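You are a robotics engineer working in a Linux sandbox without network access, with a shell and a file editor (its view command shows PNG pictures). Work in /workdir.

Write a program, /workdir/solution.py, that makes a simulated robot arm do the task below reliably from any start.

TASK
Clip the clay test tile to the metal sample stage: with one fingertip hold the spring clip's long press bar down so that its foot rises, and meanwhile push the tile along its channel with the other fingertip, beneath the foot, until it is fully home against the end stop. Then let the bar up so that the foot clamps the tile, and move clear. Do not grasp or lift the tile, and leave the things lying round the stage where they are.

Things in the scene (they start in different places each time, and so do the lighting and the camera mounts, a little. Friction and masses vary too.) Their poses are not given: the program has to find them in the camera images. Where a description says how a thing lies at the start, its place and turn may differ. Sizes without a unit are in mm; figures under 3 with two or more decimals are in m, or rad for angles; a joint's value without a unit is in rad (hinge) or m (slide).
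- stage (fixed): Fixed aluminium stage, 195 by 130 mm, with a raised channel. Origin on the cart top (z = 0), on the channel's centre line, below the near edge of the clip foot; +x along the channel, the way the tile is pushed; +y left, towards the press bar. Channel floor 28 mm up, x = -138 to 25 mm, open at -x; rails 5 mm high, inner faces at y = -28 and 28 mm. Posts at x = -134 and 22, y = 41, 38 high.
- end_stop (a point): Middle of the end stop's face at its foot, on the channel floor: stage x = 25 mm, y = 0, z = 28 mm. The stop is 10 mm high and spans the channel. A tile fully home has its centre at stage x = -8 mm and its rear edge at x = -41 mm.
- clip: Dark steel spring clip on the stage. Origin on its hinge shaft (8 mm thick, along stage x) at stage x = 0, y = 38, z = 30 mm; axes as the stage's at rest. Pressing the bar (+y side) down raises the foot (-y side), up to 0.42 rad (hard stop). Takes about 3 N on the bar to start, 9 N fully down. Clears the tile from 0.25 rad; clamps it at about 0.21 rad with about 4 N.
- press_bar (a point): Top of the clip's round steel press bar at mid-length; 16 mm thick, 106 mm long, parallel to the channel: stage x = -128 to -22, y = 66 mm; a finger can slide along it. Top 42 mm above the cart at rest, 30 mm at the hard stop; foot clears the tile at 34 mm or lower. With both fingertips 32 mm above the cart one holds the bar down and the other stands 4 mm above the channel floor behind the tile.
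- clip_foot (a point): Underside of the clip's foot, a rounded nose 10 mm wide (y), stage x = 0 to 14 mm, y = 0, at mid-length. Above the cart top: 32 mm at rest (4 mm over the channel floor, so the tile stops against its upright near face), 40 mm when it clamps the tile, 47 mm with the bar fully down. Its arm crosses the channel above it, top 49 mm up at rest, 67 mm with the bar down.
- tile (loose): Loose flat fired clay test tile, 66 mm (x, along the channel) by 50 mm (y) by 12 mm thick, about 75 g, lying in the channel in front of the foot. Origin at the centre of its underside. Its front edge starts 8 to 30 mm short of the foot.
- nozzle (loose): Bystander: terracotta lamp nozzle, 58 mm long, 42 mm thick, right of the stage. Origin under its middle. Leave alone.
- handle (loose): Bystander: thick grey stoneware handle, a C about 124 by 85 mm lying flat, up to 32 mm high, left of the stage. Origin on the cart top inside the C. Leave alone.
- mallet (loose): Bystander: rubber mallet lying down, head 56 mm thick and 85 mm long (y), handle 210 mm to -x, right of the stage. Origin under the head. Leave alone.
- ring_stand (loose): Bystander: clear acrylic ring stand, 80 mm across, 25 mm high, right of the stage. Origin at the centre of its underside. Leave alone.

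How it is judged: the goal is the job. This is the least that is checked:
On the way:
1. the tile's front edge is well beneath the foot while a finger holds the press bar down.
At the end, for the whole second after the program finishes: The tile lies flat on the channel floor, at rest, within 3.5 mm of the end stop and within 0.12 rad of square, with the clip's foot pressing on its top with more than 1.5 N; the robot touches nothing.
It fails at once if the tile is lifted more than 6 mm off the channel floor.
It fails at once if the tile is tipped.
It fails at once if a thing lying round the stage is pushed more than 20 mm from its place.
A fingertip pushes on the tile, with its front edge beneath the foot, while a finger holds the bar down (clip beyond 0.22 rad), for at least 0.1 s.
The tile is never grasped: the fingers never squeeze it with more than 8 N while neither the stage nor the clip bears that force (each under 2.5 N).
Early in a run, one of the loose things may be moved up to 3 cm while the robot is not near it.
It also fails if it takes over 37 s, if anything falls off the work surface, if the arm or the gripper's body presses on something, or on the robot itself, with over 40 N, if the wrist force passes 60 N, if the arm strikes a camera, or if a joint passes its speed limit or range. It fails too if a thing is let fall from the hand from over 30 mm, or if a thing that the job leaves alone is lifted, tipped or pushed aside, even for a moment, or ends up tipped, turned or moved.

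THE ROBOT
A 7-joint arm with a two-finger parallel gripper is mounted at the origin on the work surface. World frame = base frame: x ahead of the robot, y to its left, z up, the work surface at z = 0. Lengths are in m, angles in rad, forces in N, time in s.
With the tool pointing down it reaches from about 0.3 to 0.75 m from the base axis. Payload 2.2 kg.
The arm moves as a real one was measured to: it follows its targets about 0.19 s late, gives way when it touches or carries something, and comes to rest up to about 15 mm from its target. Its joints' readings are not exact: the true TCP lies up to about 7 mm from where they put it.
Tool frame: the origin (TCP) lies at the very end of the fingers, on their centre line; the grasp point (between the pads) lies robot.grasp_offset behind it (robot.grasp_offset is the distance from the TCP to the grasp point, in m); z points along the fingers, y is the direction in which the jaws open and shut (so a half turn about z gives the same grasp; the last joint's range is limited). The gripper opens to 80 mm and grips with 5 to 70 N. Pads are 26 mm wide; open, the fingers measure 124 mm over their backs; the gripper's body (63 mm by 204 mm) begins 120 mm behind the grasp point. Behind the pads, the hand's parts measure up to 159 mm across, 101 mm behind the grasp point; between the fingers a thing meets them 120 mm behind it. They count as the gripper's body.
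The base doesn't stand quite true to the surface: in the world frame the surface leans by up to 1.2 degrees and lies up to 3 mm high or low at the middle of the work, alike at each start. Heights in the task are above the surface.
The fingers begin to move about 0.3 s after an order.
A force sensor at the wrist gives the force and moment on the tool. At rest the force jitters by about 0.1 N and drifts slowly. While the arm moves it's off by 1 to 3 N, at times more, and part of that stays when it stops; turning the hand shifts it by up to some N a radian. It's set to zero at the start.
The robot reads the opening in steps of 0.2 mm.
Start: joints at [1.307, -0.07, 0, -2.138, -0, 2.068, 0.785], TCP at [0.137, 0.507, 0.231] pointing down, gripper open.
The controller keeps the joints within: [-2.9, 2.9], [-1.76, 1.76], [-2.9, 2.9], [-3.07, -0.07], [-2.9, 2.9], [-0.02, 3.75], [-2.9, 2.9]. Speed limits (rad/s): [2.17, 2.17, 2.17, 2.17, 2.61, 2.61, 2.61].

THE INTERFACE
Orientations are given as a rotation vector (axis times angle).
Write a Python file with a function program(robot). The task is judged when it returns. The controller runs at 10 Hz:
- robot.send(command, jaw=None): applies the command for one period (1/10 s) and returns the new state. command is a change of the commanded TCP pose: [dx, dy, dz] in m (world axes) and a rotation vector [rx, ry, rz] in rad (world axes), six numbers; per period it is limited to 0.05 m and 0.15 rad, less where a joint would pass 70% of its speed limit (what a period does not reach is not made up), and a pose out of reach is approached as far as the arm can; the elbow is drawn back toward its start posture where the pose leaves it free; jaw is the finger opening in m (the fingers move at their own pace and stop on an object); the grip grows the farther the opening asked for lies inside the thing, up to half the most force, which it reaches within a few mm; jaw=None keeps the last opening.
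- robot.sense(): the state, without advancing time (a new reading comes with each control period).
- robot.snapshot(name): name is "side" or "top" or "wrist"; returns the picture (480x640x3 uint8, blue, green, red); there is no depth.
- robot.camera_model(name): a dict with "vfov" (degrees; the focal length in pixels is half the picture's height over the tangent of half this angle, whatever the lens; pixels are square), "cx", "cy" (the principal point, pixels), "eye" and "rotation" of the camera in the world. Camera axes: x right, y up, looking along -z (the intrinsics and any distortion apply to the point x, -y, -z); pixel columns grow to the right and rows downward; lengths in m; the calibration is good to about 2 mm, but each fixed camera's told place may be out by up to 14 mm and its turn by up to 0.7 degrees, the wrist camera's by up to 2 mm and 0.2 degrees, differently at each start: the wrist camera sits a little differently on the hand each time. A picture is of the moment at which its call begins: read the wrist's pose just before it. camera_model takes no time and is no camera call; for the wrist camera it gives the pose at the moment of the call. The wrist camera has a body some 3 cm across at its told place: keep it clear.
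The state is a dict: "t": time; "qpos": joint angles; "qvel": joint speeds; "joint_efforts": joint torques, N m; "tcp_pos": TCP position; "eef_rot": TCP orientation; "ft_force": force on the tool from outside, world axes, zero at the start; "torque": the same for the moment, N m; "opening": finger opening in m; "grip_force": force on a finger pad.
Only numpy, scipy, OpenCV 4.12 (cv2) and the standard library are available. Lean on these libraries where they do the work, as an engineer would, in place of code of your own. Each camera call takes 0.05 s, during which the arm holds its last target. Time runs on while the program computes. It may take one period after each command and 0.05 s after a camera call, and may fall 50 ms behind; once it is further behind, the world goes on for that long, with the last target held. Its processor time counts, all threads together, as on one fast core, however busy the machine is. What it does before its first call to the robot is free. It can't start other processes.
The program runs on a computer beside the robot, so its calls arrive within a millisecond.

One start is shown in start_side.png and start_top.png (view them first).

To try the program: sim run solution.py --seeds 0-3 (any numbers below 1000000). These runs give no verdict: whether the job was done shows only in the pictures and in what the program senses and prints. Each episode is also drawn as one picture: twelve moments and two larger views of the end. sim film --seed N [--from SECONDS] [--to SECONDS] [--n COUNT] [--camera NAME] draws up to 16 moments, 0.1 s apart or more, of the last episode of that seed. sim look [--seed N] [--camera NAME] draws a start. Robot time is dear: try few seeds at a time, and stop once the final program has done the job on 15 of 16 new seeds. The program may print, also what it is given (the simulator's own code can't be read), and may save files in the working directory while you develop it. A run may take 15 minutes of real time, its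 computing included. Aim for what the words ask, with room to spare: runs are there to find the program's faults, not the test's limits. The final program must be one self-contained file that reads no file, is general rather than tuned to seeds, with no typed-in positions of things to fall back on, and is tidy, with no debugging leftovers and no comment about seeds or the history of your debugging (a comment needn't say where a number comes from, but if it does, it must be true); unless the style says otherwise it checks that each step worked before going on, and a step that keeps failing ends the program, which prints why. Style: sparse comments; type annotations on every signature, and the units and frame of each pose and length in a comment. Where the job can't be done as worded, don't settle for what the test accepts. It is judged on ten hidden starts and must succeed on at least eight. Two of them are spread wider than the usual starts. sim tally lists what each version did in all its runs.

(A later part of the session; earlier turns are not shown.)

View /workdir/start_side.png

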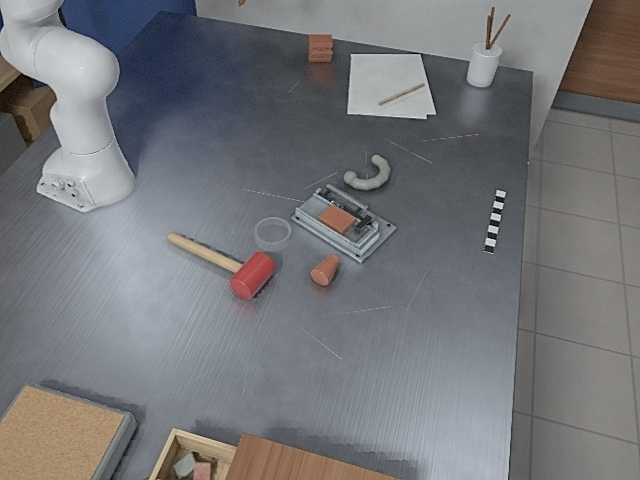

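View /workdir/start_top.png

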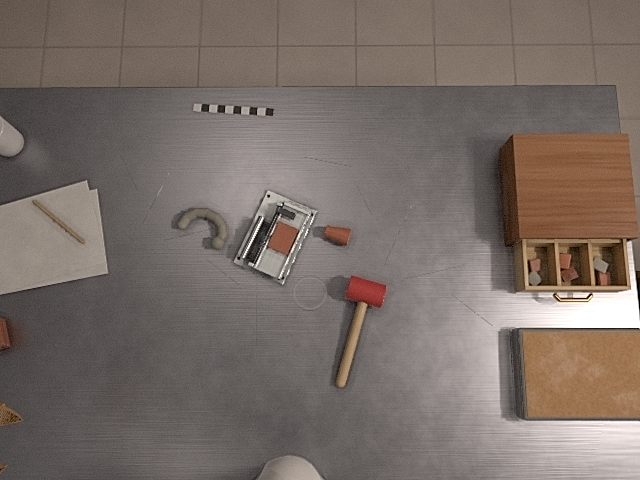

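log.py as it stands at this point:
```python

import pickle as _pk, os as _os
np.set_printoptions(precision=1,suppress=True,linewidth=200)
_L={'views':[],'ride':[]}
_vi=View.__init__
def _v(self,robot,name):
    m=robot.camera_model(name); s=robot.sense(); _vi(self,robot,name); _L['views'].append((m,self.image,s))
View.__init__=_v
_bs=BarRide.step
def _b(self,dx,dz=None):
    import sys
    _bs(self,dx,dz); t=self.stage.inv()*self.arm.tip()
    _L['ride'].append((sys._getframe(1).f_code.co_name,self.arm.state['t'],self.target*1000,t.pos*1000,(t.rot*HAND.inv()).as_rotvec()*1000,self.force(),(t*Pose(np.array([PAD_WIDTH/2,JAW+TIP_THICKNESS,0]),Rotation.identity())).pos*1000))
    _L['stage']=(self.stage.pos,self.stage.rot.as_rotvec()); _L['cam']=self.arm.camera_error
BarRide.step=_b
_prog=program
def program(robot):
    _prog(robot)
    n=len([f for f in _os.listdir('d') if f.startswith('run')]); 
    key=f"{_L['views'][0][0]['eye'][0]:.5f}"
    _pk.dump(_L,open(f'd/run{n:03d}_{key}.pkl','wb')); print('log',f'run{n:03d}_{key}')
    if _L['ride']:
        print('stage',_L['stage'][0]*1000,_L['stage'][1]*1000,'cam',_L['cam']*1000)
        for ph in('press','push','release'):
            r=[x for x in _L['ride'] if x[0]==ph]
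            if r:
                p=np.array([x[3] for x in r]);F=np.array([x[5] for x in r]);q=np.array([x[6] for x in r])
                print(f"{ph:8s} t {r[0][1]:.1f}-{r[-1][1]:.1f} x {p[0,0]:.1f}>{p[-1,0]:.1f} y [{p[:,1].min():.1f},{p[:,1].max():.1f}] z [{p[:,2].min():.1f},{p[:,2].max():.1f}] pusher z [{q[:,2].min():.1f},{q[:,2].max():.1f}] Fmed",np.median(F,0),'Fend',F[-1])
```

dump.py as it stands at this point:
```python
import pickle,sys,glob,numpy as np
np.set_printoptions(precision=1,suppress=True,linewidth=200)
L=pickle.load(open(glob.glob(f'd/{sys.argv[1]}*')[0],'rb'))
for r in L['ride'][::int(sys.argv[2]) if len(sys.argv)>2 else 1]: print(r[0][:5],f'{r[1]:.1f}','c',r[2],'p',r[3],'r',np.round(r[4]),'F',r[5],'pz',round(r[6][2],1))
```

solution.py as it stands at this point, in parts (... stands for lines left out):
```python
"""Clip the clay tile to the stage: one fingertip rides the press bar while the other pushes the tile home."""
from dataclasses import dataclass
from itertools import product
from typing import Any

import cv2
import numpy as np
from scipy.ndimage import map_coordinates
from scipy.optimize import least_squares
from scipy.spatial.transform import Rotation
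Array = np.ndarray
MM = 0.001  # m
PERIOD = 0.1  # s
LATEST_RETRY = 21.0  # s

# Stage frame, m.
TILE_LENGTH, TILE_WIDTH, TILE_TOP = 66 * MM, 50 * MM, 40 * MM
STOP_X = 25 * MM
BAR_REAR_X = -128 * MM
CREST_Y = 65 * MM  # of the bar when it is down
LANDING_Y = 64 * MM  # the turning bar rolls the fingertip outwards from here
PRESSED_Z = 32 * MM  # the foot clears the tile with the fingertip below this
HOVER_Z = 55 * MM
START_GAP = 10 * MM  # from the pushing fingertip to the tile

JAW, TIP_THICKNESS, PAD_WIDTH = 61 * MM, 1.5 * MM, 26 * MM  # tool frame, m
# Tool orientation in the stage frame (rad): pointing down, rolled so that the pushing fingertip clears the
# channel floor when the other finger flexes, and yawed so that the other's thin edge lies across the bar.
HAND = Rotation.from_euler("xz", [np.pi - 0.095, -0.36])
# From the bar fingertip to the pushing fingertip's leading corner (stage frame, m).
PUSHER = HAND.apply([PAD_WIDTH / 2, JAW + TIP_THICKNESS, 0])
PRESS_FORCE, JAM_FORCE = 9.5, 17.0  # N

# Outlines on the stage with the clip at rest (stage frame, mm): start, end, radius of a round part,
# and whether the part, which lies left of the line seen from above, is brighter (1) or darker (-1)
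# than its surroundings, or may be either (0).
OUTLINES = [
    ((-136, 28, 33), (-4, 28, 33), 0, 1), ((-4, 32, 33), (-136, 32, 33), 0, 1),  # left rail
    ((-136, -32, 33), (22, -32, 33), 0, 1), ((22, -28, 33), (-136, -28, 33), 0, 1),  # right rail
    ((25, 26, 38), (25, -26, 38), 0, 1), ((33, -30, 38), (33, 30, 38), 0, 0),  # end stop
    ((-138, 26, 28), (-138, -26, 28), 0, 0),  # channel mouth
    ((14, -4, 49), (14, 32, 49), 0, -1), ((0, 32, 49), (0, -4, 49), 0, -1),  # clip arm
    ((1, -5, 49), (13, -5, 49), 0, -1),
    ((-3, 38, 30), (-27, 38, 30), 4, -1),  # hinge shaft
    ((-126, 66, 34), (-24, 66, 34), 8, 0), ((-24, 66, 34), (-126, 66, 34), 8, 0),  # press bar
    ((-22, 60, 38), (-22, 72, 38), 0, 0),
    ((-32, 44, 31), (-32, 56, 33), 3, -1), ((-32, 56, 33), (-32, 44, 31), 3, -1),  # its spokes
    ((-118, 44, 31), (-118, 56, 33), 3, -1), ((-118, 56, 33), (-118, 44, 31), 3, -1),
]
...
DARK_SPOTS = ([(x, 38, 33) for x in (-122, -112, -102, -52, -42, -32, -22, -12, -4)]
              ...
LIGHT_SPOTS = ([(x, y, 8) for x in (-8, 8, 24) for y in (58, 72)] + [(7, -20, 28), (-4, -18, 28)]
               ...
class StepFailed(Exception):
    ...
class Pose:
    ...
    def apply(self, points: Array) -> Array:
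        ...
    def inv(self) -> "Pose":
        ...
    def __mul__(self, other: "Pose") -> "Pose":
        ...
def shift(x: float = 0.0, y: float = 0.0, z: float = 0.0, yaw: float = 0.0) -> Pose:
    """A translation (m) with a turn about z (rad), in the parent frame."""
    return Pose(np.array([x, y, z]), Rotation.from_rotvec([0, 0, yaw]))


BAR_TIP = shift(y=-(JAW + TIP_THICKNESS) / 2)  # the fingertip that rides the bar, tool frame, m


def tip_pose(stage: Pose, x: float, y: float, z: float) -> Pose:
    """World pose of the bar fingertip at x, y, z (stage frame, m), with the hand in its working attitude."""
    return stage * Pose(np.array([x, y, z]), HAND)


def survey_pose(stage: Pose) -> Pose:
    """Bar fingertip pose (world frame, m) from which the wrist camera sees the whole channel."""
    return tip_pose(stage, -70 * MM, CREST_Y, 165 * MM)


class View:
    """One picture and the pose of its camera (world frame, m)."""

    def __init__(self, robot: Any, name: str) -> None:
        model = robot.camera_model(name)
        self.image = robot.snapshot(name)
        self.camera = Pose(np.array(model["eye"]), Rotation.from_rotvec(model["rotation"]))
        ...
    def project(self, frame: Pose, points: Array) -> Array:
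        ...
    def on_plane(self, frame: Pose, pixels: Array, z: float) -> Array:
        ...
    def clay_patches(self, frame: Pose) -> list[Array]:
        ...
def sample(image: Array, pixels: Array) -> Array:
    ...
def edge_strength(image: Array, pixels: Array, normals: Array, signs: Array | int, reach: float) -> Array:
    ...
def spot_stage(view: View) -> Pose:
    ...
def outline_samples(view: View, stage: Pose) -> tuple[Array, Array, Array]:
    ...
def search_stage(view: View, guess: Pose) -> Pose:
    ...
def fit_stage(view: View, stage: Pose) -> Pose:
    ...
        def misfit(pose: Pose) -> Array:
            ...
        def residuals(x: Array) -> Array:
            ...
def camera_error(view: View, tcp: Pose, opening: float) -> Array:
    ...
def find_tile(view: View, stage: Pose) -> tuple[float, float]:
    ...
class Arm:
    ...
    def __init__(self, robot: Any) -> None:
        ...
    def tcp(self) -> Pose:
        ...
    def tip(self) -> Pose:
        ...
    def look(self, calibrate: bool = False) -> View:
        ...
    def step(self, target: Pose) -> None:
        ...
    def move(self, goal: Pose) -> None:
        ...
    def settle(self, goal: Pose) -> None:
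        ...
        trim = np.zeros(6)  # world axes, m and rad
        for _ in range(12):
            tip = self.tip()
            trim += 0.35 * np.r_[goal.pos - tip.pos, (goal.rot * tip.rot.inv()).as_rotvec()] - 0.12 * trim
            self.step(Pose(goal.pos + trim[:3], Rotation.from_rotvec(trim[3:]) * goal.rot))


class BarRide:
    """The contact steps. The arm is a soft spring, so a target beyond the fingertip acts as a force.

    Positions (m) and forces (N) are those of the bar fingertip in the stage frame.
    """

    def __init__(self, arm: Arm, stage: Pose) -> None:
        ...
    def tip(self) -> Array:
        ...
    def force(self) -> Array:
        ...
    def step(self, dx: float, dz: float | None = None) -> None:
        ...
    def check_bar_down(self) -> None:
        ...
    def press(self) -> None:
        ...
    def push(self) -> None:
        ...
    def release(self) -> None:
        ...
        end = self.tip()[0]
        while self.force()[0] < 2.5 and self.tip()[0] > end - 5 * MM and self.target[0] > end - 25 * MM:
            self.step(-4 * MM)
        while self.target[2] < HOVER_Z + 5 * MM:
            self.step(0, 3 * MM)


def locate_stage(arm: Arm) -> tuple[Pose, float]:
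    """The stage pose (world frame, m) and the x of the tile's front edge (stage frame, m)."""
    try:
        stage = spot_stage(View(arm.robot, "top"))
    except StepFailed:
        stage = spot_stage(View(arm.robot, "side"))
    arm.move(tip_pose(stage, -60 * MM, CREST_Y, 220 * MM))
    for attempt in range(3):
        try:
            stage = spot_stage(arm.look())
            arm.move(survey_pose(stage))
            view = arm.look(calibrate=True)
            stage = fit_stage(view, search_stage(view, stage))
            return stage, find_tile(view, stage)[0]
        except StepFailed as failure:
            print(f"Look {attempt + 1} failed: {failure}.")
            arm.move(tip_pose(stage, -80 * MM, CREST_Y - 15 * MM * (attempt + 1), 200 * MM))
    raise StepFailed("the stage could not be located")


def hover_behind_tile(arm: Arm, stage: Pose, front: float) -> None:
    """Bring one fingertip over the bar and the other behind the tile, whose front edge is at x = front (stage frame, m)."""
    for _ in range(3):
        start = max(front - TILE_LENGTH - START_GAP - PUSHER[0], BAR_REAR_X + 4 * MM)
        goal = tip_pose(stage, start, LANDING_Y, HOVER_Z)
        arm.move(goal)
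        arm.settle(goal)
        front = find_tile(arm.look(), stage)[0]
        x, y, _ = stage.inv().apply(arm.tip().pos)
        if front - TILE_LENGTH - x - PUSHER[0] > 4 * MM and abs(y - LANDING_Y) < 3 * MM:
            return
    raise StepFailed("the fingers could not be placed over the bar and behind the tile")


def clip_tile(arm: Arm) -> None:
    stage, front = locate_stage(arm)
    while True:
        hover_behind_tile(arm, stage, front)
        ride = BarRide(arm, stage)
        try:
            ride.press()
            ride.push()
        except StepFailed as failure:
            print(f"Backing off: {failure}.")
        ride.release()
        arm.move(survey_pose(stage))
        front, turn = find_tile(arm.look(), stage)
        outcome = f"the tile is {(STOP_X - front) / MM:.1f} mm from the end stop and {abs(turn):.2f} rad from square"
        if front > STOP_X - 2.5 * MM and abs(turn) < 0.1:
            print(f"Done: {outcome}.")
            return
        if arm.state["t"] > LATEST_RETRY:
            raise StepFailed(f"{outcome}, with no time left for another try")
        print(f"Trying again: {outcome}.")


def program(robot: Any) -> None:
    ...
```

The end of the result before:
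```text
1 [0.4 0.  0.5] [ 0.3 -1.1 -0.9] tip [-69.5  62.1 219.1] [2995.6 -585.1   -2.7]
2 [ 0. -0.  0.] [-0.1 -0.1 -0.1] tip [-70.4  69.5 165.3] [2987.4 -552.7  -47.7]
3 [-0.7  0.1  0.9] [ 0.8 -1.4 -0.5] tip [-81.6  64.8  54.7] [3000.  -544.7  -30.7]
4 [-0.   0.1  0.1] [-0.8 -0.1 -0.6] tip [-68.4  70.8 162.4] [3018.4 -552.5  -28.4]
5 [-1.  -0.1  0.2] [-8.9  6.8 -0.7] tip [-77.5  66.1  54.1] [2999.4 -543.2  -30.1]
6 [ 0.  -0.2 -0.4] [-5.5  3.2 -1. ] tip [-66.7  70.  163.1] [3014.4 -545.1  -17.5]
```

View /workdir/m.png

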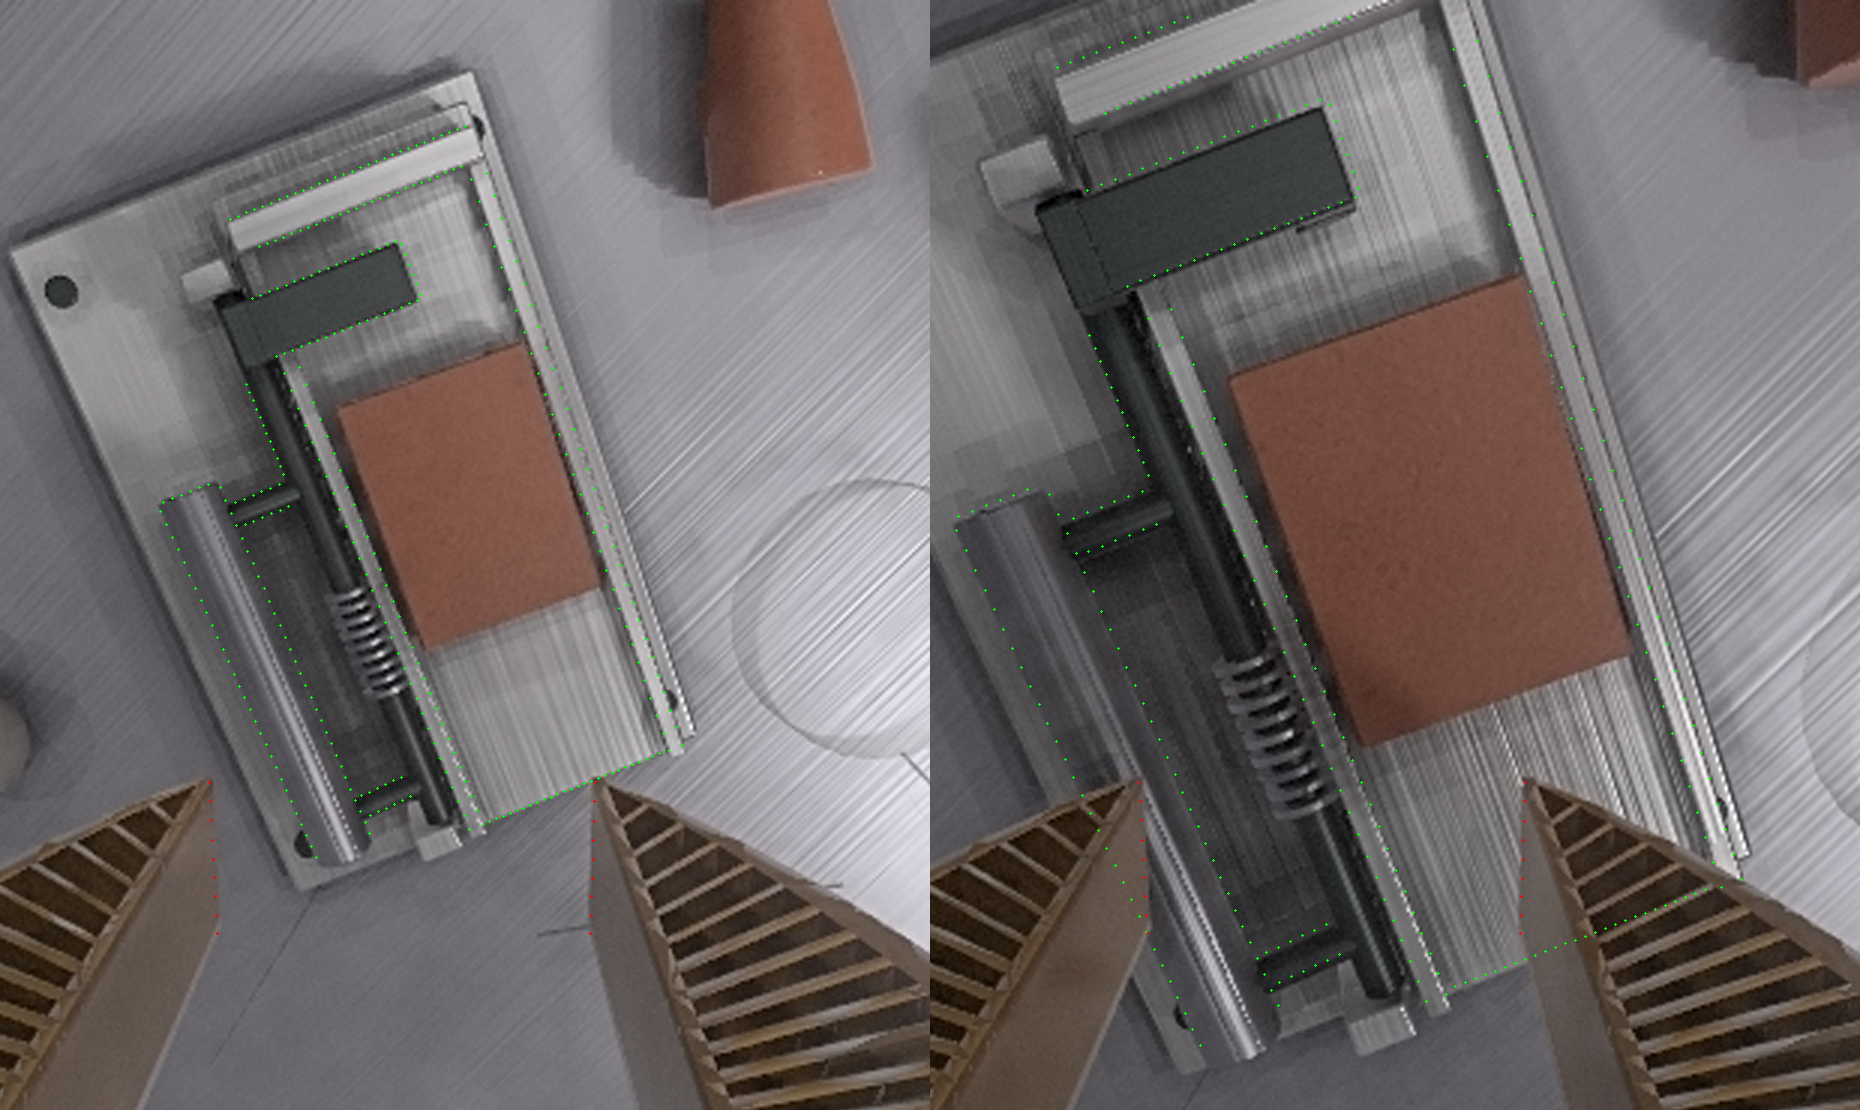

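```bash
cd /workdir; python3 - <<'E'
s=open('solution.py').read()
def between(a,b,new):
    global s
    i=s.index(a); j=s.index(b,i); s=s[:i]+new+s[j:]
between('"""Clip the clay','from dataclasses','''"""Clip the clay tile to the stage.

One fingertip is planted on the press bar and holds it down. The hand then swings about that fingertip,
so that the other sweeps the tile home; friction keeps the planted one on the round bar.
"""
''')
between('BAR_REAR_X =','# Outlines on','''HOME_X = STOP_X - TILE_LENGTH  # the tile's rear edge when it is home
CREST_Y = 65 * MM  # of the bar when it is down
LANDING_Y = 63 * MM  # the turning bar rolls the fingertip outwards from here
PIVOT_X = -73 * MM  # from here the end of the sweep also eases the tile square against the left rail
PRESSED_Z = 33.5 * MM  # the foot clears the tile with the fingertip below this
HOVER_Z = 55 * MM
START_GAP = 10 * MM  # from the pushing fingertip to the tile

# Tool frame, m.
JAW, TIP_THICKNESS, PAD_WIDTH = 74 * MM, 1.5 * MM, 26 * MM
PUSHER = np.array([PAD_WIDTH / 2, JAW + TIP_THICKNESS, 0])  # from the bar fingertip to the other's leading corner

ROLL = 0.065  # rad; keeps the pushing fingertip 5 mm above the other, clear of the channel floor
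SURVEY_YAW = -0.3  # rad, stage frame
PRESS_FORCE, SEAT_FORCE = 10.5, 4.0  # N

''')
between('def tip_pose','class View','''def tip_pose(stage: Pose, x: float, y: float, z: float, yaw: float) -> Pose:
    """World pose of the bar fingertip at x, y, z (m), the hand pointing down and turned by yaw (rad); stage frame."""
    return stage * Pose(np.array([x, y, z]), Rotation.from_euler("xz", [np.pi - ROLL, yaw]))


def survey_pose(stage: Pose, height: float = 170 * MM) -> Pose:
    """Bar fingertip pose (world frame, m), `height` above the cart, from which the wrist camera sees the channel."""
    return tip_pose(stage, -65 * MM, CREST_Y, height, SURVEY_YAW)


''')
between('class BarRide','def locate_stage','''class Sweep:
    """The contact steps. The arm is a soft spring, so a target below the fingertip acts as a force.

    Positions (m), yaw (rad) and forces (N) are in the stage frame.
    """

    def __init__(self, arm: Arm, stage: Pose, pivot: float, yaw: float) -> None:
        self.arm, self.stage, self.pivot, self.yaw = arm, stage, pivot, yaw
        self.target = stage.inv().apply(arm.target.pos)
        self.lane = LANDING_Y
        self.force_zero, self.torque_zero = np.array(arm.state["ft_force"]), np.array(arm.state["torque"])

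    def tip(self) -> Array:
        return self.stage.inv().apply(self.arm.tip().pos)

    def pusher(self) -> Array:
        return (self.stage.inv() * self.arm.tip()).apply(PUSHER)

    def press_force(self) -> float:
        return self.stage.rot.inv().apply(self.arm.state["ft_force"] - self.force_zero)[2]

    def push_force(self) -> float:
        """The pushing finger's share of the backward force, told from the moment about the tool's axis."""
        to_tool = self.arm.tcp().rot.inv()
        force = to_tool.apply(self.arm.state["ft_force"] - self.force_zero)
        torque = to_tool.apply(self.arm.state["torque"] - self.torque_zero)
        return torque[2] / PUSHER[1] - force[0] / 2

    def step(self, turn: float = 0.0, rise: float | None = None) -> None:
        """Swing by `turn` (rad) and raise the target by `rise` (m); without a rise, keep the bar pressed."""
        if rise is None:
            rise = np.clip(0.3 * (self.press_force() - PRESS_FORCE), -1.5, 1.5) * MM
        place = np.array([self.pivot, self.lane])
        steered = place + np.clip(place - self.tip()[:2], -4 * MM, 4 * MM)
        self.target += np.r_[0.4 * (steered - self.target[:2]), rise]
        self.yaw += turn
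        self.arm.step(tip_pose(self.stage, *self.target, self.yaw))

    def check_bar_down(self) -> None:
        _, y, z = self.tip()
        if abs(y - CREST_Y) > 7 * MM or z > PRESSED_Z:
            raise StepFailed(f"the fingertip is not holding the bar down (y {y / MM:.0f}, z {z / MM:.0f} mm)")

    def press(self) -> None:
        met_bar = False
        while self.press_force() < PRESS_FORCE - 1 and self.target[2] > 0:
            self.step(rise=-2 * MM)
            if self.press_force() > 2.5 and self.tip()[2] > 30 * MM:
                met_bar, self.lane = True, CREST_Y
        for _ in range(4):
            self.step()
        if not met_bar:
            raise StepFailed("the fingertip missed the bar")
        self.check_bar_down()

    def push(self) -> None:
        """Swing until the end stop pushes back through the tile."""
        last_yaw = swing_to(HOME_X + 12 * MM - self.pivot)
        while True:
            short = HOME_X - self.pusher()[0]
            if short < 4 * MM and self.push_force() > SEAT_FORCE:
                return
            if self.push_force() > 2 * SEAT_FORCE or self.yaw > last_yaw:
                raise StepFailed(f"the push ended {short / MM:.0f} mm short of home")
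            self.step(0.02 if short > 8 * MM else 0.008)
            self.check_bar_down()

    def release(self) -> None:
        """Swing back from the tile, so as not to rub it upwards, and let the bar rise."""
        for _ in range(6):
            self.step(-0.03)
        while self.target[2] < HOVER_Z + 5 * MM:
            self.step(rise=3 * MM)


''')
s=s.replace('''def survey_pose(''','''def swing_to(lead: float) -> float:
    """The hand's yaw (rad) that puts the pushing corner `lead` (m) further along stage x than the bar fingertip."""
    return np.arcsin(np.clip(lead / np.linalg.norm(PUSHER), -1, 1)) - np.arctan2(PUSHER[0], PUSHER[1])


def survey_pose(''')
s=s.replace("arm.move(tip_pose(stage, -60 * MM, CREST_Y, 220 * MM))","arm.move(survey_pose(stage, 220 * MM))")
s=s.replace("arm.move(tip_pose(stage, -80 * MM, CREST_Y - 15 * MM * (attempt + 1), 200 * MM))","arm.move(survey_pose(stage * shift(y=-20 * MM * (attempt + 1)), 220 * MM))")
between('def hover_behind_tile','def clip_tile','''def line_up(arm: Arm, stage: Pose, front: float) -> Sweep:
    """Bring one fingertip over the bar and the other behind the tile, whose front edge is at stage x = front (m)."""
    for _ in range(3):
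        start = front - TILE_LENGTH - START_GAP
        pivot = min(PIVOT_X, (start + HOME_X) / 2)
        yaw = swing_to(start - pivot)
        goal = tip_pose(stage, pivot, LANDING_Y, HOVER_Z, yaw)
        arm.move(goal)
        arm.settle(goal)
        front = find_tile(arm.look(), stage)[0]
        sweep = Sweep(arm, stage, pivot, yaw)
        if front - TILE_LENGTH - sweep.pusher()[0] > 5 * MM and abs(sweep.tip()[1] - LANDING_Y) < 3 * MM:
            return sweep
    raise StepFailed("the fingers could not be placed over the bar and behind the tile")


''')
s=s.replace("""        hover_behind_tile(arm, stage, front)
        ride = BarRide(arm, stage)
""","""        sweep = line_up(arm, stage, front)
""").replace("ride.","sweep.")
open('solution.py','w').write(s)

s=open('log.py').read()
s=s.replace('BarRide','Sweep').replace("def _b(self,dx,dz=None)","def _b(self,turn=0.0,rise=None)").replace("_bs(self,dx,dz)","_bs(self,turn,rise)")
between("    _L['ride'].append","    _L['stage']","""    _L['ride'].append((sys._getframe(1).f_code.co_name,self.arm.state['t'],self.target*1000,t.pos*1000,(t.rot*tip_pose(shift(),0,0,0,self.yaw).rot.inv()).as_rotvec()*1000,self.stage.rot.inv().apply(self.arm.state['ft_force']-self.force_zero),self.pusher()*1000,self.push_force(),self.yaw,self.arm.state['qpos'][6]))
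""")
s=s.replace("""pusher z [{q[:,2].min():.1f},{q[:,2].max():.1f}] Fmed",np.median(F,0),'Fend',F[-1])""","""pusher x {q[0,0]:.1f}>{q[-1,0]:.1f} z [{q[:,2].min():.1f},{q[:,2].max():.1f}] push med {np.median([x[7] for x in r]):.1f} max {max(x[7] for x in r):.1f} q7 {r[0][9]:.2f}")""")
open('log.py','w').write(s)
E
sed -i "s/'pz',round(r\[6\]\[2\],1))/'pu',r[6],round(r[7],1),round(r[8],2))/" dump.py
cat solution.py log.py > dev.py; sim run dev.py --seeds 4; python3 dump.py run001
```

```text
seed 4: ran (19.76 s, 0.11 s of it while the program computed)
  peaks (forces smoothed over 0.04 s; joint_speed as a share of its limit): {'wrist_N': 16.96, 'joint_speed': 0.23}
  printed:
    Done: the tile is -0.1 mm from the end stop and 0.00 rad from square.
    log run001_0.28522
    stage [678.7  99.1  -0.5] [   1.6   -2.4 -429.3] cam [0.2 0.2 0.1]
    press    t 7.5-10.3 x -72.0>-74.9 y [61.7,64.2] z [30.3,54.8] pusher x -91.4>-93.7 z [35.3,59.7] push med 0.1 max 0.4 q7 1.90
    push     t 10.4-14.6 x -74.8>-74.6 y [64.0,64.5] z [30.3,30.9] pusher x -93.6>-41.8 z [35.2,35.8] push med 0.9 max 4.5 q7 1.90
    release  t 14.7-16.9 x -74.8>-67.9 y [64.2,66.8] z [29.9,49.0] pusher x -41.7>-43.9 z [34.6,53.8] push med 0.3 max 5.6 q7 1.25
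seed 4 drawn, picture: /workdir/pics/film_6_4.png
1 run
press 7.5 c [-75.   61.3  56.8] p [-72.   63.9  54.8] r [2. 3. 3.] F [-0.   0.1 -0.1] pu [-91.4 -10.   59.7] 0.2 -0.43
press 7.6 c [-74.6  61.6  54.8] p [-72.3  64.2  54.8] r [3. 4. 2.] F [-0.3  0.1 -0. ] pu [-91.6  -9.8  59.6] 0.3 -0.43
press 7.7 c [-74.2  61.7  52.8] p [-72.3  64.2  54.7] r [4. 5. 2.] F [-0.   0.  -0.1] pu [-91.7  -9.8  59.4] 0.1 -0.43
press 7.8 c [-74.   61.7  50.8] p [-72.3  64.   54.6] r [5. 6. 1.] F [ 0.1  0.  -0.4] pu [-91.7  -9.9  59.3] 0.2 -0.43
press 7.9 c [-73.9  61.8  48.8] p [-72.6  63.7  54.1] r [5. 8. 1.] F [-0.2  0.4 -0.1] pu [-92.  -10.3  58.8] 0.3 -0.43
press 8.0 c [-73.7  62.   46.8] p [-73.1  63.3  52.9] r [4. 9. 1.] F [-0.3  0.3 -0. ] pu [-92.5 -10.7  57.7] 0.3 -0.43
press 8.1 c [-73.4  62.3  44.8] p [-73.8  62.8  51.1] r [ 2. 12.  1.] F [-0.4 -0.3 -0.3] pu [-93.1 -11.1  56.1] 0.3 -0.43
press 8.2 c [-72.9  62.7  42.8] p [-74.5  62.3  49. ] r [ 0. 14.  2.] F [ 0.4 -0.1 -0.1] pu [-93.9 -11.7  54.1] 0.0 -0.43
press 8.3 c [-72.3  63.1  40.8] p [-75.2  61.8  46.8] r [-1. 17.  2.] F [0.  0.4 0.2] pu [-94.5 -12.2  52.1] 0.3 -0.43
press 8.4 c [-71.7  63.5  38.8] p [-75.3  61.7  44.8] r [-2. 17.  2.] F [-0.9 -0.5  0.8] pu [-94.6 -12.3  50.1] 0.4 -0.43
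press 8.5 c [-71.3  63.9  36.8] p [-75.1  61.7  43.9] r [-1. 17.  2.] F [-0.9 -0.5  2.4] pu [-94.3 -12.2  49.2] 0.3 -0.43
press 8.6 c [-71.2  64.   34.8] p [-75.1  61.8  43.8] r [-1. 17.  3.] F [-0.8 -0.7  2.7] pu [-94.3 -12.2  49.1] 0.1 -0.43
press 8.7 c [-71.1  65.7  32.8] p [-75.   61.9  43.4] r [-1. 17.  3.] F [-0.8 -0.6  3.1] pu [-94.3 -12.1  48.7] 0.0 -0.43
press 8.8 c [-71.   66.7  30.8] p [-75.1  62.3  42.3] r [-0. 17.  4.] F [-0.7 -0.9  3.5] pu [-94.3 -11.7  47.6] 0.2 -0.43
press 8.9 c [-71.   67.1  28.8] p [-75.2  62.8  40.9] r [ 0. 16.  5.] F [-0.6 -0.6  4. ] pu [-94.3 -11.2  46.1] 0.0 -0.43
press 9.0 c [-70.9  67.1  26.8] p [-75.2  63.2  39.5] r [ 0. 16.  6.] F [-0.7 -1.3  4.3] pu [-94.2 -10.9  44.7] -0.3 -0.43
press 9.1 c [-70.9  67.   24.8] p [-75.2  63.4  38.3] r [ 1. 16.  7.] F [-0.7 -1.4  5.5] pu [-94.1 -10.6  43.5] -0.0 -0.43
press 9.2 c [-70.8  66.8  22.8] p [-75.2  63.6  37.3] r [ 1. 15.  7.] F [-1.1 -1.1  5.9] pu [-94.1 -10.5  42.4] 0.2 -0.43
press 9.3 c [-70.8  66.6  20.8] p [-75.1  63.7  36.3] r [ 1. 15.  7.] F [-1.3 -1.2  6.1] pu [-94.  -10.3  41.3] 0.1 -0.43
press 9.4 c [-70.9  66.5  18.8] p [-75.1  63.9  35.2] r [ 2. 15.  7.] F [-1.5 -1.   6.6] pu [-94.  -10.2  40.3] 0.1 -0.43
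press 9.5 c [-70.9  66.3  16.8] p [-75.1  64.   34.1] r [ 2. 16.  8.] F [-1.5 -1.6  7.1] pu [-94.  -10.1  39.2] 0.1 -0.43
press 9.6 c [-70.9  66.2  14.8] p [-75.  64.  33.] r [ 2. 16.  8.] F [-1.4 -1.7  7.5] pu [-93.9 -10.   38.1] 0.1 -0.43
press 9.7 c [-70.9  66.1  12.8] p [-75.   64.1  32. ] r [ 2. 16.  8.] F [-1.8 -1.7  8.6] pu [-93.9 -10.   37. ] 0.0 -0.43
press 9.8 c [-70.9  66.   10.8] p [-75.   64.1  30.9] r [ 2. 16.  8.] F [-1.6 -1.9  8.7] pu [-93.8 -10.   36. ] -0.4 -0.43
press 9.9 c [-71.   66.    8.8] p [-74.9  64.1  30.5] r [ 3. 16.  8.] F [-2.5 -2.3 10.5] pu [-93.7 -10.   35.5] -0.0 -0.43
press 10.0 c [-71.   65.9   8.8] p [-74.9  64.1  30.4] r [ 3. 16.  8.] F [-2.5 -2.3 10.9] pu [-93.7 -10.   35.4] -0.2 -0.43
press 10.1 c [-71.1  65.9   8.9] p [-74.9  64.1  30.3] r [ 3. 16.  8.] F [-2.6 -2.3 10.9] pu [-93.7 -10.   35.3] -0.1 -0.43
press 10.2 c [-71.1  65.9   9. ] p [-74.9  64.1  30.3] r [ 3. 16.  8.] F [-2.6 -2.3 11. ] pu [-93.7 -10.   35.3] -0.1 -0.43
press 10.3 c [-71.1  65.9   9.2] p [-74.9  64.1  30.3] r [ 3. 16.  8.] F [-2.6 -2.3 11. ] pu [-93.7 -10.   35.3] 0.2 -0.43
push 10.4 c [-71.1  65.9   9.3] p [-74.8  64.1  30.3] r [  3.  16. -11.] F [-2.9 -2.3 10.9] pu [-93.6 -10.   35.3] -0.1 -0.41
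push 10.5 c [-71.1  65.9   9.4] p [-74.8  64.1  30.3] r [  2.  15. -29.] F [-3.  -2.4 10.9] pu [-93.4 -10.   35.3] 0.3 -0.39
push 10.6 c [-71.2  65.9   9.6] p [-74.8  64.1  30.3] r [ -0.  13. -43.] F [-3.  -2.3 11.3] pu [-93.  -10.1  35.4] 0.2 -0.37
push 10.7 c [-71.2  65.9   9.8] p [-74.8  64.1  30.3] r [ -1.  12. -50.] F [-2.7 -2.4 11.2] pu [-92.1 -10.3  35.5] 0.1 -0.35
push 10.8 c [-71.2  65.9  10. ] p [-74.8  64.1  30.3] r [ -1.  11. -53.] F [-2.5 -2.5 10.8] pu [-90.8 -10.6  35.5] 0.1 -0.33
push 10.9 c [-71.2  65.9  10.1] p [-74.8  64.1  30.4] r [ -1.  11. -55.] F [-3.1 -2.1 11.1] pu [-89.4 -10.9  35.5] -0.0 -0.31
push 11.0 c [-71.2  65.9  10.3] p [-74.9  64.1  30.5] r [ -1.  10. -55.] F [-3.  -1.7 11.1] pu [-88.  -11.2  35.6] 0.4 -0.29
push 11.1 c [-71.2  65.9  10.5] p [-74.9  64.1  30.6] r [ -1.  10. -56.] F [-2.8 -1.9 10.6] pu [-86.5 -11.5  35.6] 0.5 -0.27
push 11.2 c [-71.1  65.9  10.5] p [-74.9  64.1  30.7] r [ -0.  10. -56.] F [-2.8 -2.  10.4] pu [-85.1 -11.7  35.7] 0.7 -0.25
push 11.3 c [-71.1  65.9  10.5] p [-74.9  64.1  30.8] r [  0.   9. -56.] F [-2.6 -1.7  9.9] pu [-83.6 -11.9  35.7] 0.5 -0.23
push 11.4 c [-71.1  65.9  10.3] p [-75.   64.1  30.8] r [  0.   9. -57.] F [-2.7 -1.3  9.6] pu [-82.2 -12.   35.8] 0.7 -0.21
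push 11.5 c [-71.1  65.9  10. ] p [-74.9  64.1  30.8] r [  1.   8. -57.] F [-2.1 -1.   9.6] pu [-80.6 -12.2  35.7] 0.7 -0.19
push 11.6 c [-71.1  65.9   9.8] p [-74.9  64.1  30.8] r [  1.   8. -57.] F [-2.7 -1.7 10. ] pu [-79.  -12.3  35.7] 1.0 -0.17
push 11.7 c [-71.1  65.9   9.6] p [-74.8  64.1  30.8] r [  1.   8. -57.] F [-2.4 -1.2 10.2] pu [-77.5 -12.3  35.7] 1.0 -0.15
push 11.8 c [-71.1  65.9   9.5] p [-74.8  64.1  30.8] r [  1.   8. -57.] F [-2.3 -1.5 10.7] pu [-75.9 -12.3  35.7] 0.8 -0.13
push 11.9 c [-71.2  65.9   9.6] p [-74.8  64.1  30.8] r [  1.   8. -57.] F [-2.8 -2.2 10.7] pu [-74.4 -12.3  35.7] 0.9 -0.11
push 12.0 c [-71.2  65.9   9.7] p [-74.7  64.1  30.9] r [  1.   8. -57.] F [-2.2 -2.2 10.7] pu [-72.8 -12.3  35.7] 0.7 -0.09
push 12.1 c [-71.2  65.9   9.7] p [-74.7  64.1  30.9] r [  1.   8. -57.] F [-2.3 -1.9 10.2] pu [-71.3 -12.2  35.7] 0.9 -0.07
push 12.2 c [-71.3  65.9   9.6] p [-74.7  64.2  30.9] r [  1.   7. -57.] F [-2.8 -1.8 10.2] pu [-69.7 -12.1  35.7] 1.5 -0.05
push 12.3 c [-71.3  65.9   9.5] p [-74.6  64.2  30.9] r [  1.   7. -58.] F [-2.8 -2.  10.3] pu [-68.2 -12.   35.7] 1.2 -0.03
push 12.4 c [-71.3  65.8   9.5] p [-74.6  64.2  30.9] r [  1.   7. -58.] F [-2.5 -1.9 10.2] pu [-66.6 -11.8  35.7] 0.9 -0.01
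push 12.5 c [-71.4  65.8   9.4] p [-74.5  64.1  30.9] r [  1.   7. -58.] F [-2.2 -2.1 10.5] pu [-65.  -11.7  35.7] 1.1 0.01
push 12.6 c [-71.4  65.8   9.4] p [-74.4  64.1  30.9] r [  0.   7. -58.] F [-2.5 -1.3 10.2] pu [-63.4 -11.6  35.6] 0.9 0.03
push 12.7 c [-71.5  65.9   9.3] p [-74.3  64.   30.9] r [  0.   7. -58.] F [-2.5 -1.8 10.3] pu [-61.8 -11.4  35.7] 0.9 0.05
push 12.8 c [-71.5  65.9   9.2] p [-74.4  64.   30.9] r [  0.   7. -58.] F [-2.1 -1.9 10.6] pu [-60.4 -11.1  35.6] 0.9 0.07
push 12.9 c [-71.6  65.9   9.3] p [-74.4  64.1  30.9] r [  0.   6. -58.] F [-2.4 -2.1 10.6] pu [-58.9 -10.8  35.6] 1.0 0.09
push 13.0 c [-71.6  65.9   9.3] p [-74.4  64.1  30.9] r [  0.   6. -58.] F [-2.2 -1.7 10.9] pu [-57.4 -10.4  35.6] 0.8 0.11
push 13.1 c [-71.6  65.9   9.4] p [-74.5  64.2  30.9] r [  0.   6. -58.] F [-2.5 -1.5 10. ] pu [-55.9 -10.   35.6] 0.9 0.13
push 13.2 c [-71.6  65.9   9.3] p [-74.4  64.3  30.9] r [  0.   6. -58.] F [-2.1 -1.2 10. ] pu [-54.5  -9.6  35.6] 0.8 0.15
push 13.3 c [-71.6  65.8   9.1] p [-74.4  64.2  30.9] r [  0.   6. -58.] F [-2.8 -1.6 10.9] pu [-52.9  -9.1  35.6] 1.4 0.17
push 13.4 c [-71.6  65.8   9.2] p [-74.4  64.3  30.8] r [  0.   6. -58.] F [-2.7 -1.5 10.3] pu [-51.4  -8.7  35.6] 1.2 0.19
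push 13.5 c [-71.6  65.8   9.2] p [-74.3  64.3  30.8] r [  0.   6. -58.] F [-2.7 -1.9 10.5] pu [-49.9  -8.2  35.6] 1.2 0.21
push 13.6 c [-71.6  65.8   9.2] p [-74.3  64.3  30.8] r [  0.   6. -58.] F [-2.6 -1.5  9.9] pu [-48.5  -7.7  35.5] 1.2 0.23
push 13.7 c [-71.7  65.7   9. ] p [-74.2  64.3  30.8] r [  1.   6. -46.] F [-2.8 -1.8 10.3] pu [-47.   -7.2  35.5] 1.2 0.24
push 13.8 c [-71.7  65.7   8.9] p [-74.2  64.3  30.7] r [  1.   6. -39.] F [-2.2 -2.2 10.2] pu [-45.9  -6.7  35.4] 1.1 0.25
push 13.9 c [-71.8  65.7   8.9] p [-74.2  64.4  30.7] r [  1.   6. -37.] F [-2.4 -2.  10.2] pu [-45.2  -6.4  35.4] 1.2 0.25
push 14.0 c [-71.8  65.7   8.8] p [-74.2  64.4  30.7] r [  1.   6. -35.] F [-2.4 -1.9 10.8] pu [-44.6  -6.1  35.3] 1.3 0.26
push 14.1 c [-71.8  65.6   8.9] p [-74.2  64.4  30.7] r [  1.   6. -35.] F [-1.9 -1.7 10.4] pu [-43.9  -5.8  35.3] 0.8 0.27
push 14.2 c [-71.8  65.6   8.8] p [-74.2  64.5  30.7] r [  2.   6. -35.] F [-2.  -2.3 10.6] pu [-43.4  -5.5  35.3] 1.3 0.28
push 14.3 c [-71.8  65.6   8.9] p [-74.2  64.5  30.7] r [  2.   6. -35.] F [-2.3 -2.1 10.1] pu [-42.8  -5.2  35.3] 1.2 0.29
push 14.4 c [-71.8  65.5   8.7] p [-74.3  64.5  30.7] r [  2.   6. -35.] F [-1.9 -2.4 10.6] pu [-42.3  -5.   35.2] 1.4 0.29
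push 14.5 c [-71.8  65.5   8.8] p [-74.5  64.4  30.6] r [  2.   7. -36.] F [-2.3 -2.8 11.1] pu [-42.   -4.8  35.2] 2.9 0.3
push 14.6 c [-71.7  65.6   9. ] p [-74.6  64.3  30.6] r [  2.   7. -38.] F [-2.9 -3.1 11.2] pu [-41.8  -4.8  35.2] 4.5 0.31
relea 14.7 c [-71.5  65.6   9.2] p [-74.8  64.3  30.6] r [ 2.  7. -4.] F [-3.7 -3.2 11.2] pu [-41.7  -4.7  35.2] 5.3 0.28
relea 14.8 c [-71.4  65.7   9.4] p [-74.7  64.2  30.6] r [ 2.  7. 26.] F [-4.  -3.  11.3] pu [-41.6  -4.7  35.2] 5.6 0.25
relea 14.9 c [-71.3  65.7   9.6] p [-74.4  64.2  30.6] r [ 2.  7. 47.] F [-3.2 -2.1 10.4] pu [-41.9  -5.   35.2] 3.1 0.22
relea 15.0 c [-71.4  65.7   9.6] p [-73.8  64.4  30.6] r [ 2.  6. 62.] F [-3.2 -2.  10.7] pu [-42.4  -5.3  35.2] 1.2 0.19
relea 15.1 c [-71.7  65.7   9.7] p [-73.1  64.6  30.6] r [ 2.  4. 72.] F [-5.5 -2.8 11.1] pu [-43.1  -5.7  35.2] 0.6 0.16
relea 15.2 c [-72.2  65.6   9.8] p [-72.8  65.   30.3] r [ 2.  3. 78.] F [-5.8 -3.9 13. ] pu [-44.5  -6.   35. ] 0.3 0.13
relea 15.3 c [-72.6  65.3  12.8] p [-72.6  65.2  29.9] r [ 1.  2. 52.] F [-6.6 -4.8 14.7] pu [-46.   -6.5  34.6] 0.4 0.13
relea 15.4 c [-72.9  65.1  15.8] p [-72.6  65.2  30. ] r [ 0.  2. 38.] F [-6.9 -5.1 14.5] pu [-47.1  -6.9  34.9] 0.3 0.13
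relea 15.5 c [-73.1  65.   18.8] p [-72.7  65.1  30.6] r [-0.  2. 31.] F [-6.6 -4.5 12.1] pu [-47.6  -7.1  35.5] 0.3 0.13
relea 15.6 c [-73.2  64.9  21.8] p [-72.7  65.1  30.9] r [-1.  2. 28.] F [-6.1 -3.9 11. ] pu [-47.9  -7.2  35.8] 0.3 0.13
relea 15.7 c [-73.3  64.9  24.8] p [-72.6  65.1  31.3] r [-1.  2. 27.] F [-5.3 -3.6  9.6] pu [-47.9  -7.2  36.2] 0.1 0.13
relea 15.8 c [-73.3  64.9  27.8] p [-72.4  65.2  31.8] r [-0.  1. 26.] F [-5.3 -3.   8.3] pu [-47.8  -7.2  36.7] 0.5 0.13
relea 15.9 c [-73.4  64.8  30.8] p [-72.   65.4  32.7] r [ 0.  0. 25.] F [-4.7 -3.   7.5] pu [-47.4  -7.   37.6] 0.1 0.13
relea 16.0 c [-73.7  64.7  33.8] p [-71.6  65.5  34.2] r [ 1. -1. 25.] F [-4.4 -3.2  6.4] pu [-47.1  -6.9  39. ] 0.3 0.13
relea 16.1 c [-74.   64.7  36.8] p [-71.3  65.5  36. ] r [ 1. -2. 24.] F [-4.  -2.6  5.6] pu [-46.8  -7.   40.9] 0.3 0.13
relea 16.2 c [-74.3  64.6  39.8] p [-70.9  65.3  37.8] r [ 1. -3. 24.] F [-4.4 -2.5  5. ] pu [-46.5  -7.1  42.7] 0.7 0.13
relea 16.3 c [-74.6  64.6  42.8] p [-70.3  65.3  39. ] r [ 2. -4. 22.] F [-1.3 -0.9  0.9] pu [-45.9  -7.2  43.9] 0.5 0.13
relea 16.4 c [-75.1  64.7  45.8] p [-70.1  65.3  39.1] r [ 2. -5. 21.] F [-1.4 -0.6  0.7] pu [-45.9  -7.2  44. ] 0.4 0.13
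relea 16.5 c [-75.4  64.7  48.8] p [-69.9  65.4  39.5] r [ 2. -6. 20.] F [-0.8 -0.5 -0.1] pu [-45.8  -7.1  44.5] 0.3 0.13
relea 16.6 c [-75.7  64.6  51.8] p [-69.3  65.6  40.7] r [ 3. -7. 19.] F [ 0.3 -1.  -0.6] pu [-45.3  -7.   45.6] -0.2 0.13
relea 16.7 c [-76.1  64.6  54.8] p [-68.5  66.1  42.9] r [  4. -10.  19.] F [-0.1 -0.7 -0.5] pu [-44.5  -6.5  47.7] 0.2 0.13
relea 16.8 c [-76.4  64.3  57.8] p [-68.   66.6  45.8] r [  6. -12.  19.] F [-0.9 -0.4  0.2] pu [-43.9  -6.   50.6] 0.3 0.13
relea 16.9 c [-76.7  63.9  60.8] p [-67.9  66.8  49. ] r [  6. -13.  19.] F [-0.7 -0.5  0.2] pu [-43.9  -5.8  53.8] 0.2 0.13
```

View /workdir/pics/film_6_4.png

```bash
cd /workdir; sim run dev.py --seeds 5-10
```

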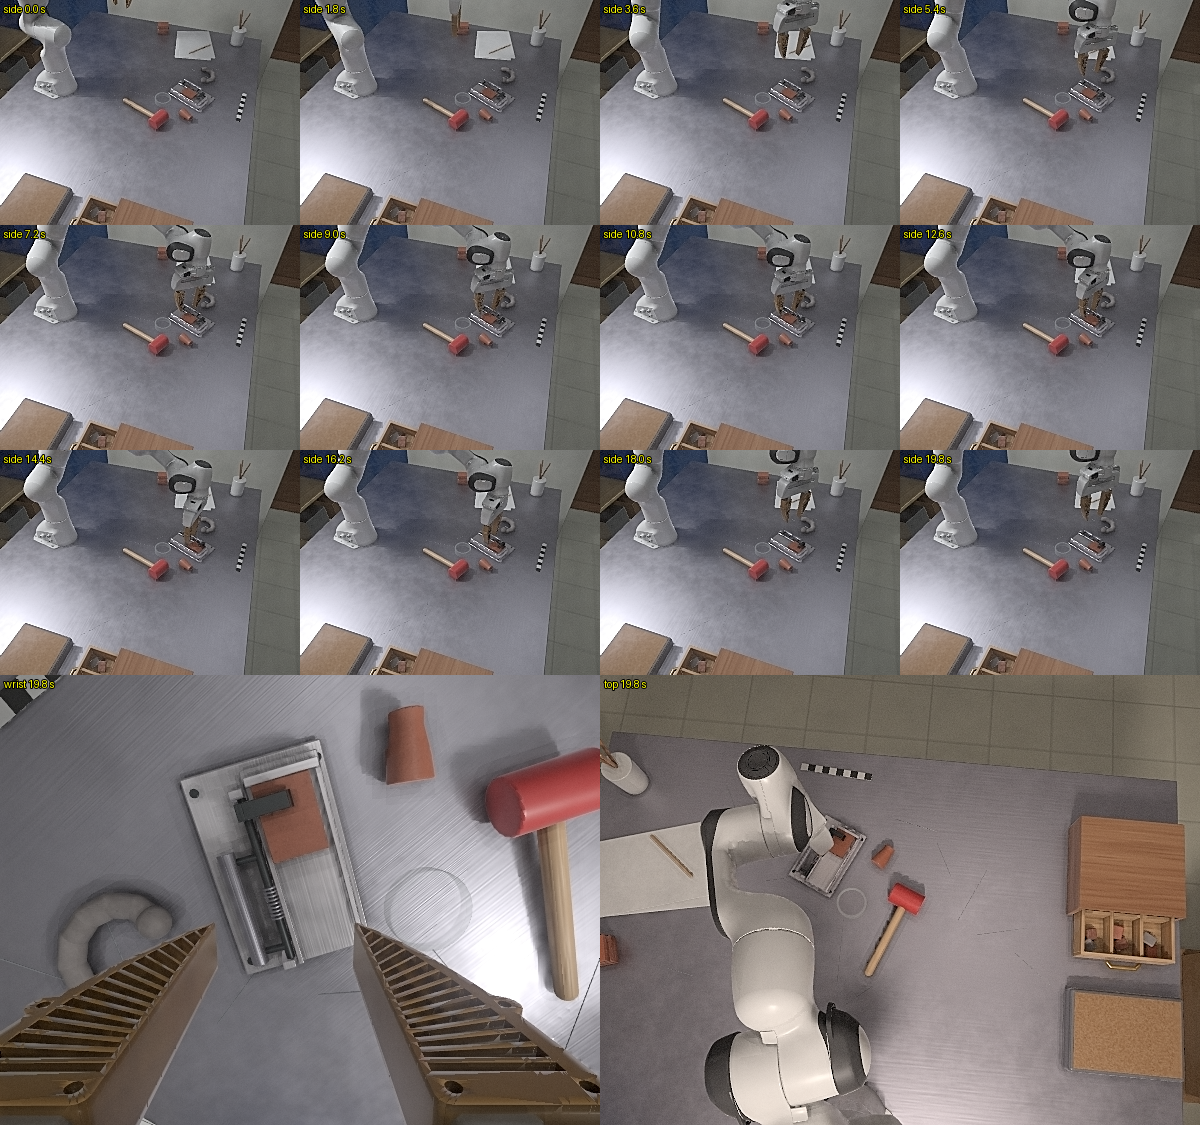

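```text
seed 5: ran (20.3 s, 0.15 s of it while the program computed)
  peaks (forces smoothed over 0.04 s; joint_speed as a share of its limit): {'wrist_N': 16.5, 'joint_speed': 0.2}
  printed:
    Done: the tile is -0.1 mm from the end stop and 0.01 rad from square.
    log run003_0.29652
    stage [599.8 173.3   1.4] [   0.1   -6.6 -231.2] cam [-0.9  0.  -0.2]
    press    t 7.2-10.1 x -71.7>-74.6 y [61.4,64.6] z [29.3,54.5] pusher x -101.9>-104.8 z [34.4,59.4] push med -0.1 max 0.2 q7 2.02
    push     t 10.2-15.2 x -74.6>-74.2 y [64.1,64.9] z [29.2,30.4] pusher x -104.7>-41.6 z [34.4,35.2] push med 0.5 max 4.2 q7 2.02
    release  t 15.2-17.4 x -74.3>-68.9 y [64.3,65.8] z [29.4,49.8] pusher x -41.4>-44.9 z [34.2,54.7] push med -0.2 max 5.5 q7 1.22
seed 6: ran (18.65 s, 0.2 s of it while the program computed)
  peaks (forces smoothed over 0.04 s; joint_speed as a share of its limit): {'wrist_N': 16.65, 'joint_speed': 0.25}
  printed:
    Done: the tile is -0.3 mm from the end stop and 0.00 rad from square.
    log run002_0.32024
    stage [543.6  27.1   1.7] [  -2.6    1.8 -139.8] cam [ 1.4 -0.2  0.4]
    press    t 7.2-9.9 x -71.6>-73.1 y [61.9,65.2] z [28.5,53.7] pusher x -82.2>-83.3 z [33.5,58.7] push med -0.2 max 0.2 q7 1.46
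    push     t 10.0-13.6 x -73.1>-73.6 y [65.2,65.5] z [28.5,29.2] pusher x -83.3>-41.9 z [33.4,34.0] push med 0.7 max 5.0 q7 1.46
    release  t 13.7-15.8 x -73.7>-69.1 y [63.9,65.8] z [27.9,47.2] pusher x -41.8>-46.3 z [32.6,52.3] push med 0.2 max 5.8 q7 0.92
seed 7: ran (20.02 s, 0.17 s of it while the program computed)
  peaks (forces smoothed over 0.04 s; joint_speed as a share of its limit): {'wrist_N': 16.4, 'joint_speed': 0.2}
  printed:
    Done: the tile is -0.4 mm from the end stop and 0.01 rad from square.
    log run005_0.27716
    stage [639.7 205.2   2.3] [  -6.1   -4.1 -287.4] cam [1.4 0.7 0.4]
    press    t 7.3-10.1 x -72.3>-74.9 y [61.4,64.7] z [29.1,54.7] pusher x -98.7>-100.7 z [34.3,59.5] push med -0.0 max 0.4 q7 2.03
    push     t 10.2-14.8 x -74.9>-74.5 y [64.1,64.8] z [29.1,29.8] pusher x -100.7>-42.0 z [34.0,34.6] push med 0.4 max 4.5 q7 2.03
    release  t 14.9-17.2 x -74.7>-68.6 y [64.4,66.4] z [29.0,51.1] pusher x -41.8>-44.6 z [33.6,55.9] push med -0.1 max 5.8 q7 1.29
seed 8: ran (18.76 s, 0.11 s of it while the program computed)
  peaks (forces smoothed over 0.04 s; joint_speed as a share of its limit): {'wrist_N': 16.47, 'joint_speed': 0.22}
  printed:
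    Done: the tile is 0.1 mm from the end stop and 0.00 rad from square.
    log run004_0.31849
    stage [592.3 106.6   1. ] [  3.2  -4.5 273.9] cam [1.4 0.7 0.4]
    press    t 7.0-9.7 x -70.9>-73.7 y [62.5,65.3] z [29.4,54.3] pusher x -84.5>-87.0 z [34.0,59.1] push med -0.2 max 0.2 q7 1.16
    push     t 9.8-13.7 x -73.7>-73.8 y [64.7,65.4] z [29.4,30.0] pusher x -87.0>-41.4 z [34.0,34.7] push med 0.4 max 4.9 q7 1.16
    release  t 13.8-15.9 x -74.0>-69.2 y [61.7,64.7] z [28.7,47.7] pusher x -41.3>-45.6 z [33.7,53.2] push med -0.2 max 5.7 q7 0.57
seed 9: ran (19.37 s, 0.12 s of it while the program computed)
  peaks (forces smoothed over 0.04 s; joint_speed as a share of its limit): {'wrist_N': 16.04, 'joint_speed': 0.28}
  printed:
    Done: the tile is -0.1 mm from the end stop and 0.00 rad from square.
    log run006_0.30221
    stage [ 572.4 -109.8    0.3] [  3.8  -5.8 265.9] cam [ 0.7 -0.5  0.2]
    press    t 7.5-10.2 x -71.0>-72.8 y [62.4,65.9] z [28.8,54.2] pusher x -87.8>-89.2 z [32.9,59.0] push med -0.2 max 0.3 q7 0.78
    push     t 10.3-14.3 x -72.8>-73.3 y [65.3,66.2] z [28.7,29.6] pusher x -89.2>-41.7 z [32.9,34.4] push med 0.4 max 4.3 q7 0.78
    release  t 14.4-16.5 x -73.5>-69.9 y [61.2,65.3] z [28.5,48.3] pusher x -41.5>-47.2 z [33.6,54.1] push med -0.4 max 4.5 q7 0.16
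seed 10: ran (19.74 s, 0.19 s of it while the program computed)
  peaks (forces smoothed over 0.04 s; joint_speed as a share of its limit): {'wrist_N': 16.48, 'joint_speed': 0.26}
  printed:
    Done: the tile is -0.3 mm from the end stop and 0.01 rad from square.
    log run007_0.32423
    stage [626.5 -77.4  -1.3] [  -5.2   -4.  -365.3] cam [1.6 1.7 0.4]
    press    t 7.6-10.3 x -71.6>-74.4 y [62.6,65.4] z [30.9,54.7] pusher x -92.6>-95.1 z [35.6,59.4] push med -0.2 max 0.4 q7 1.61
    push     t 10.4-14.7 x -74.4>-74.0 y [65.3,66.1] z [30.8,31.5] pusher x -95.1>-41.4 z [35.6,36.2] push med 0.4 max 4.4 q7 1.61
    release  t 14.8-16.9 x -74.2>-68.8 y [63.7,66.5] z [30.3,47.2] pusher x -41.2>-44.8 z [35.1,52.3] push med -0.2 max 5.4 q7 0.94
seed 5 drawn, picture: /workdir/pics/film_12_5.png
seed 6 drawn, picture: /workdir/pics/film_12_6.png
seed 7 drawn, picture: /workdir/pics/film_12_7.png
seed 8 drawn, picture: /workdir/pics/film_12_8.png
seed 9 drawn, picture: /workdir/pics/film_12_9.png
seed 10 drawn, picture: /workdir/pics/film_12_10.png
6 run
```

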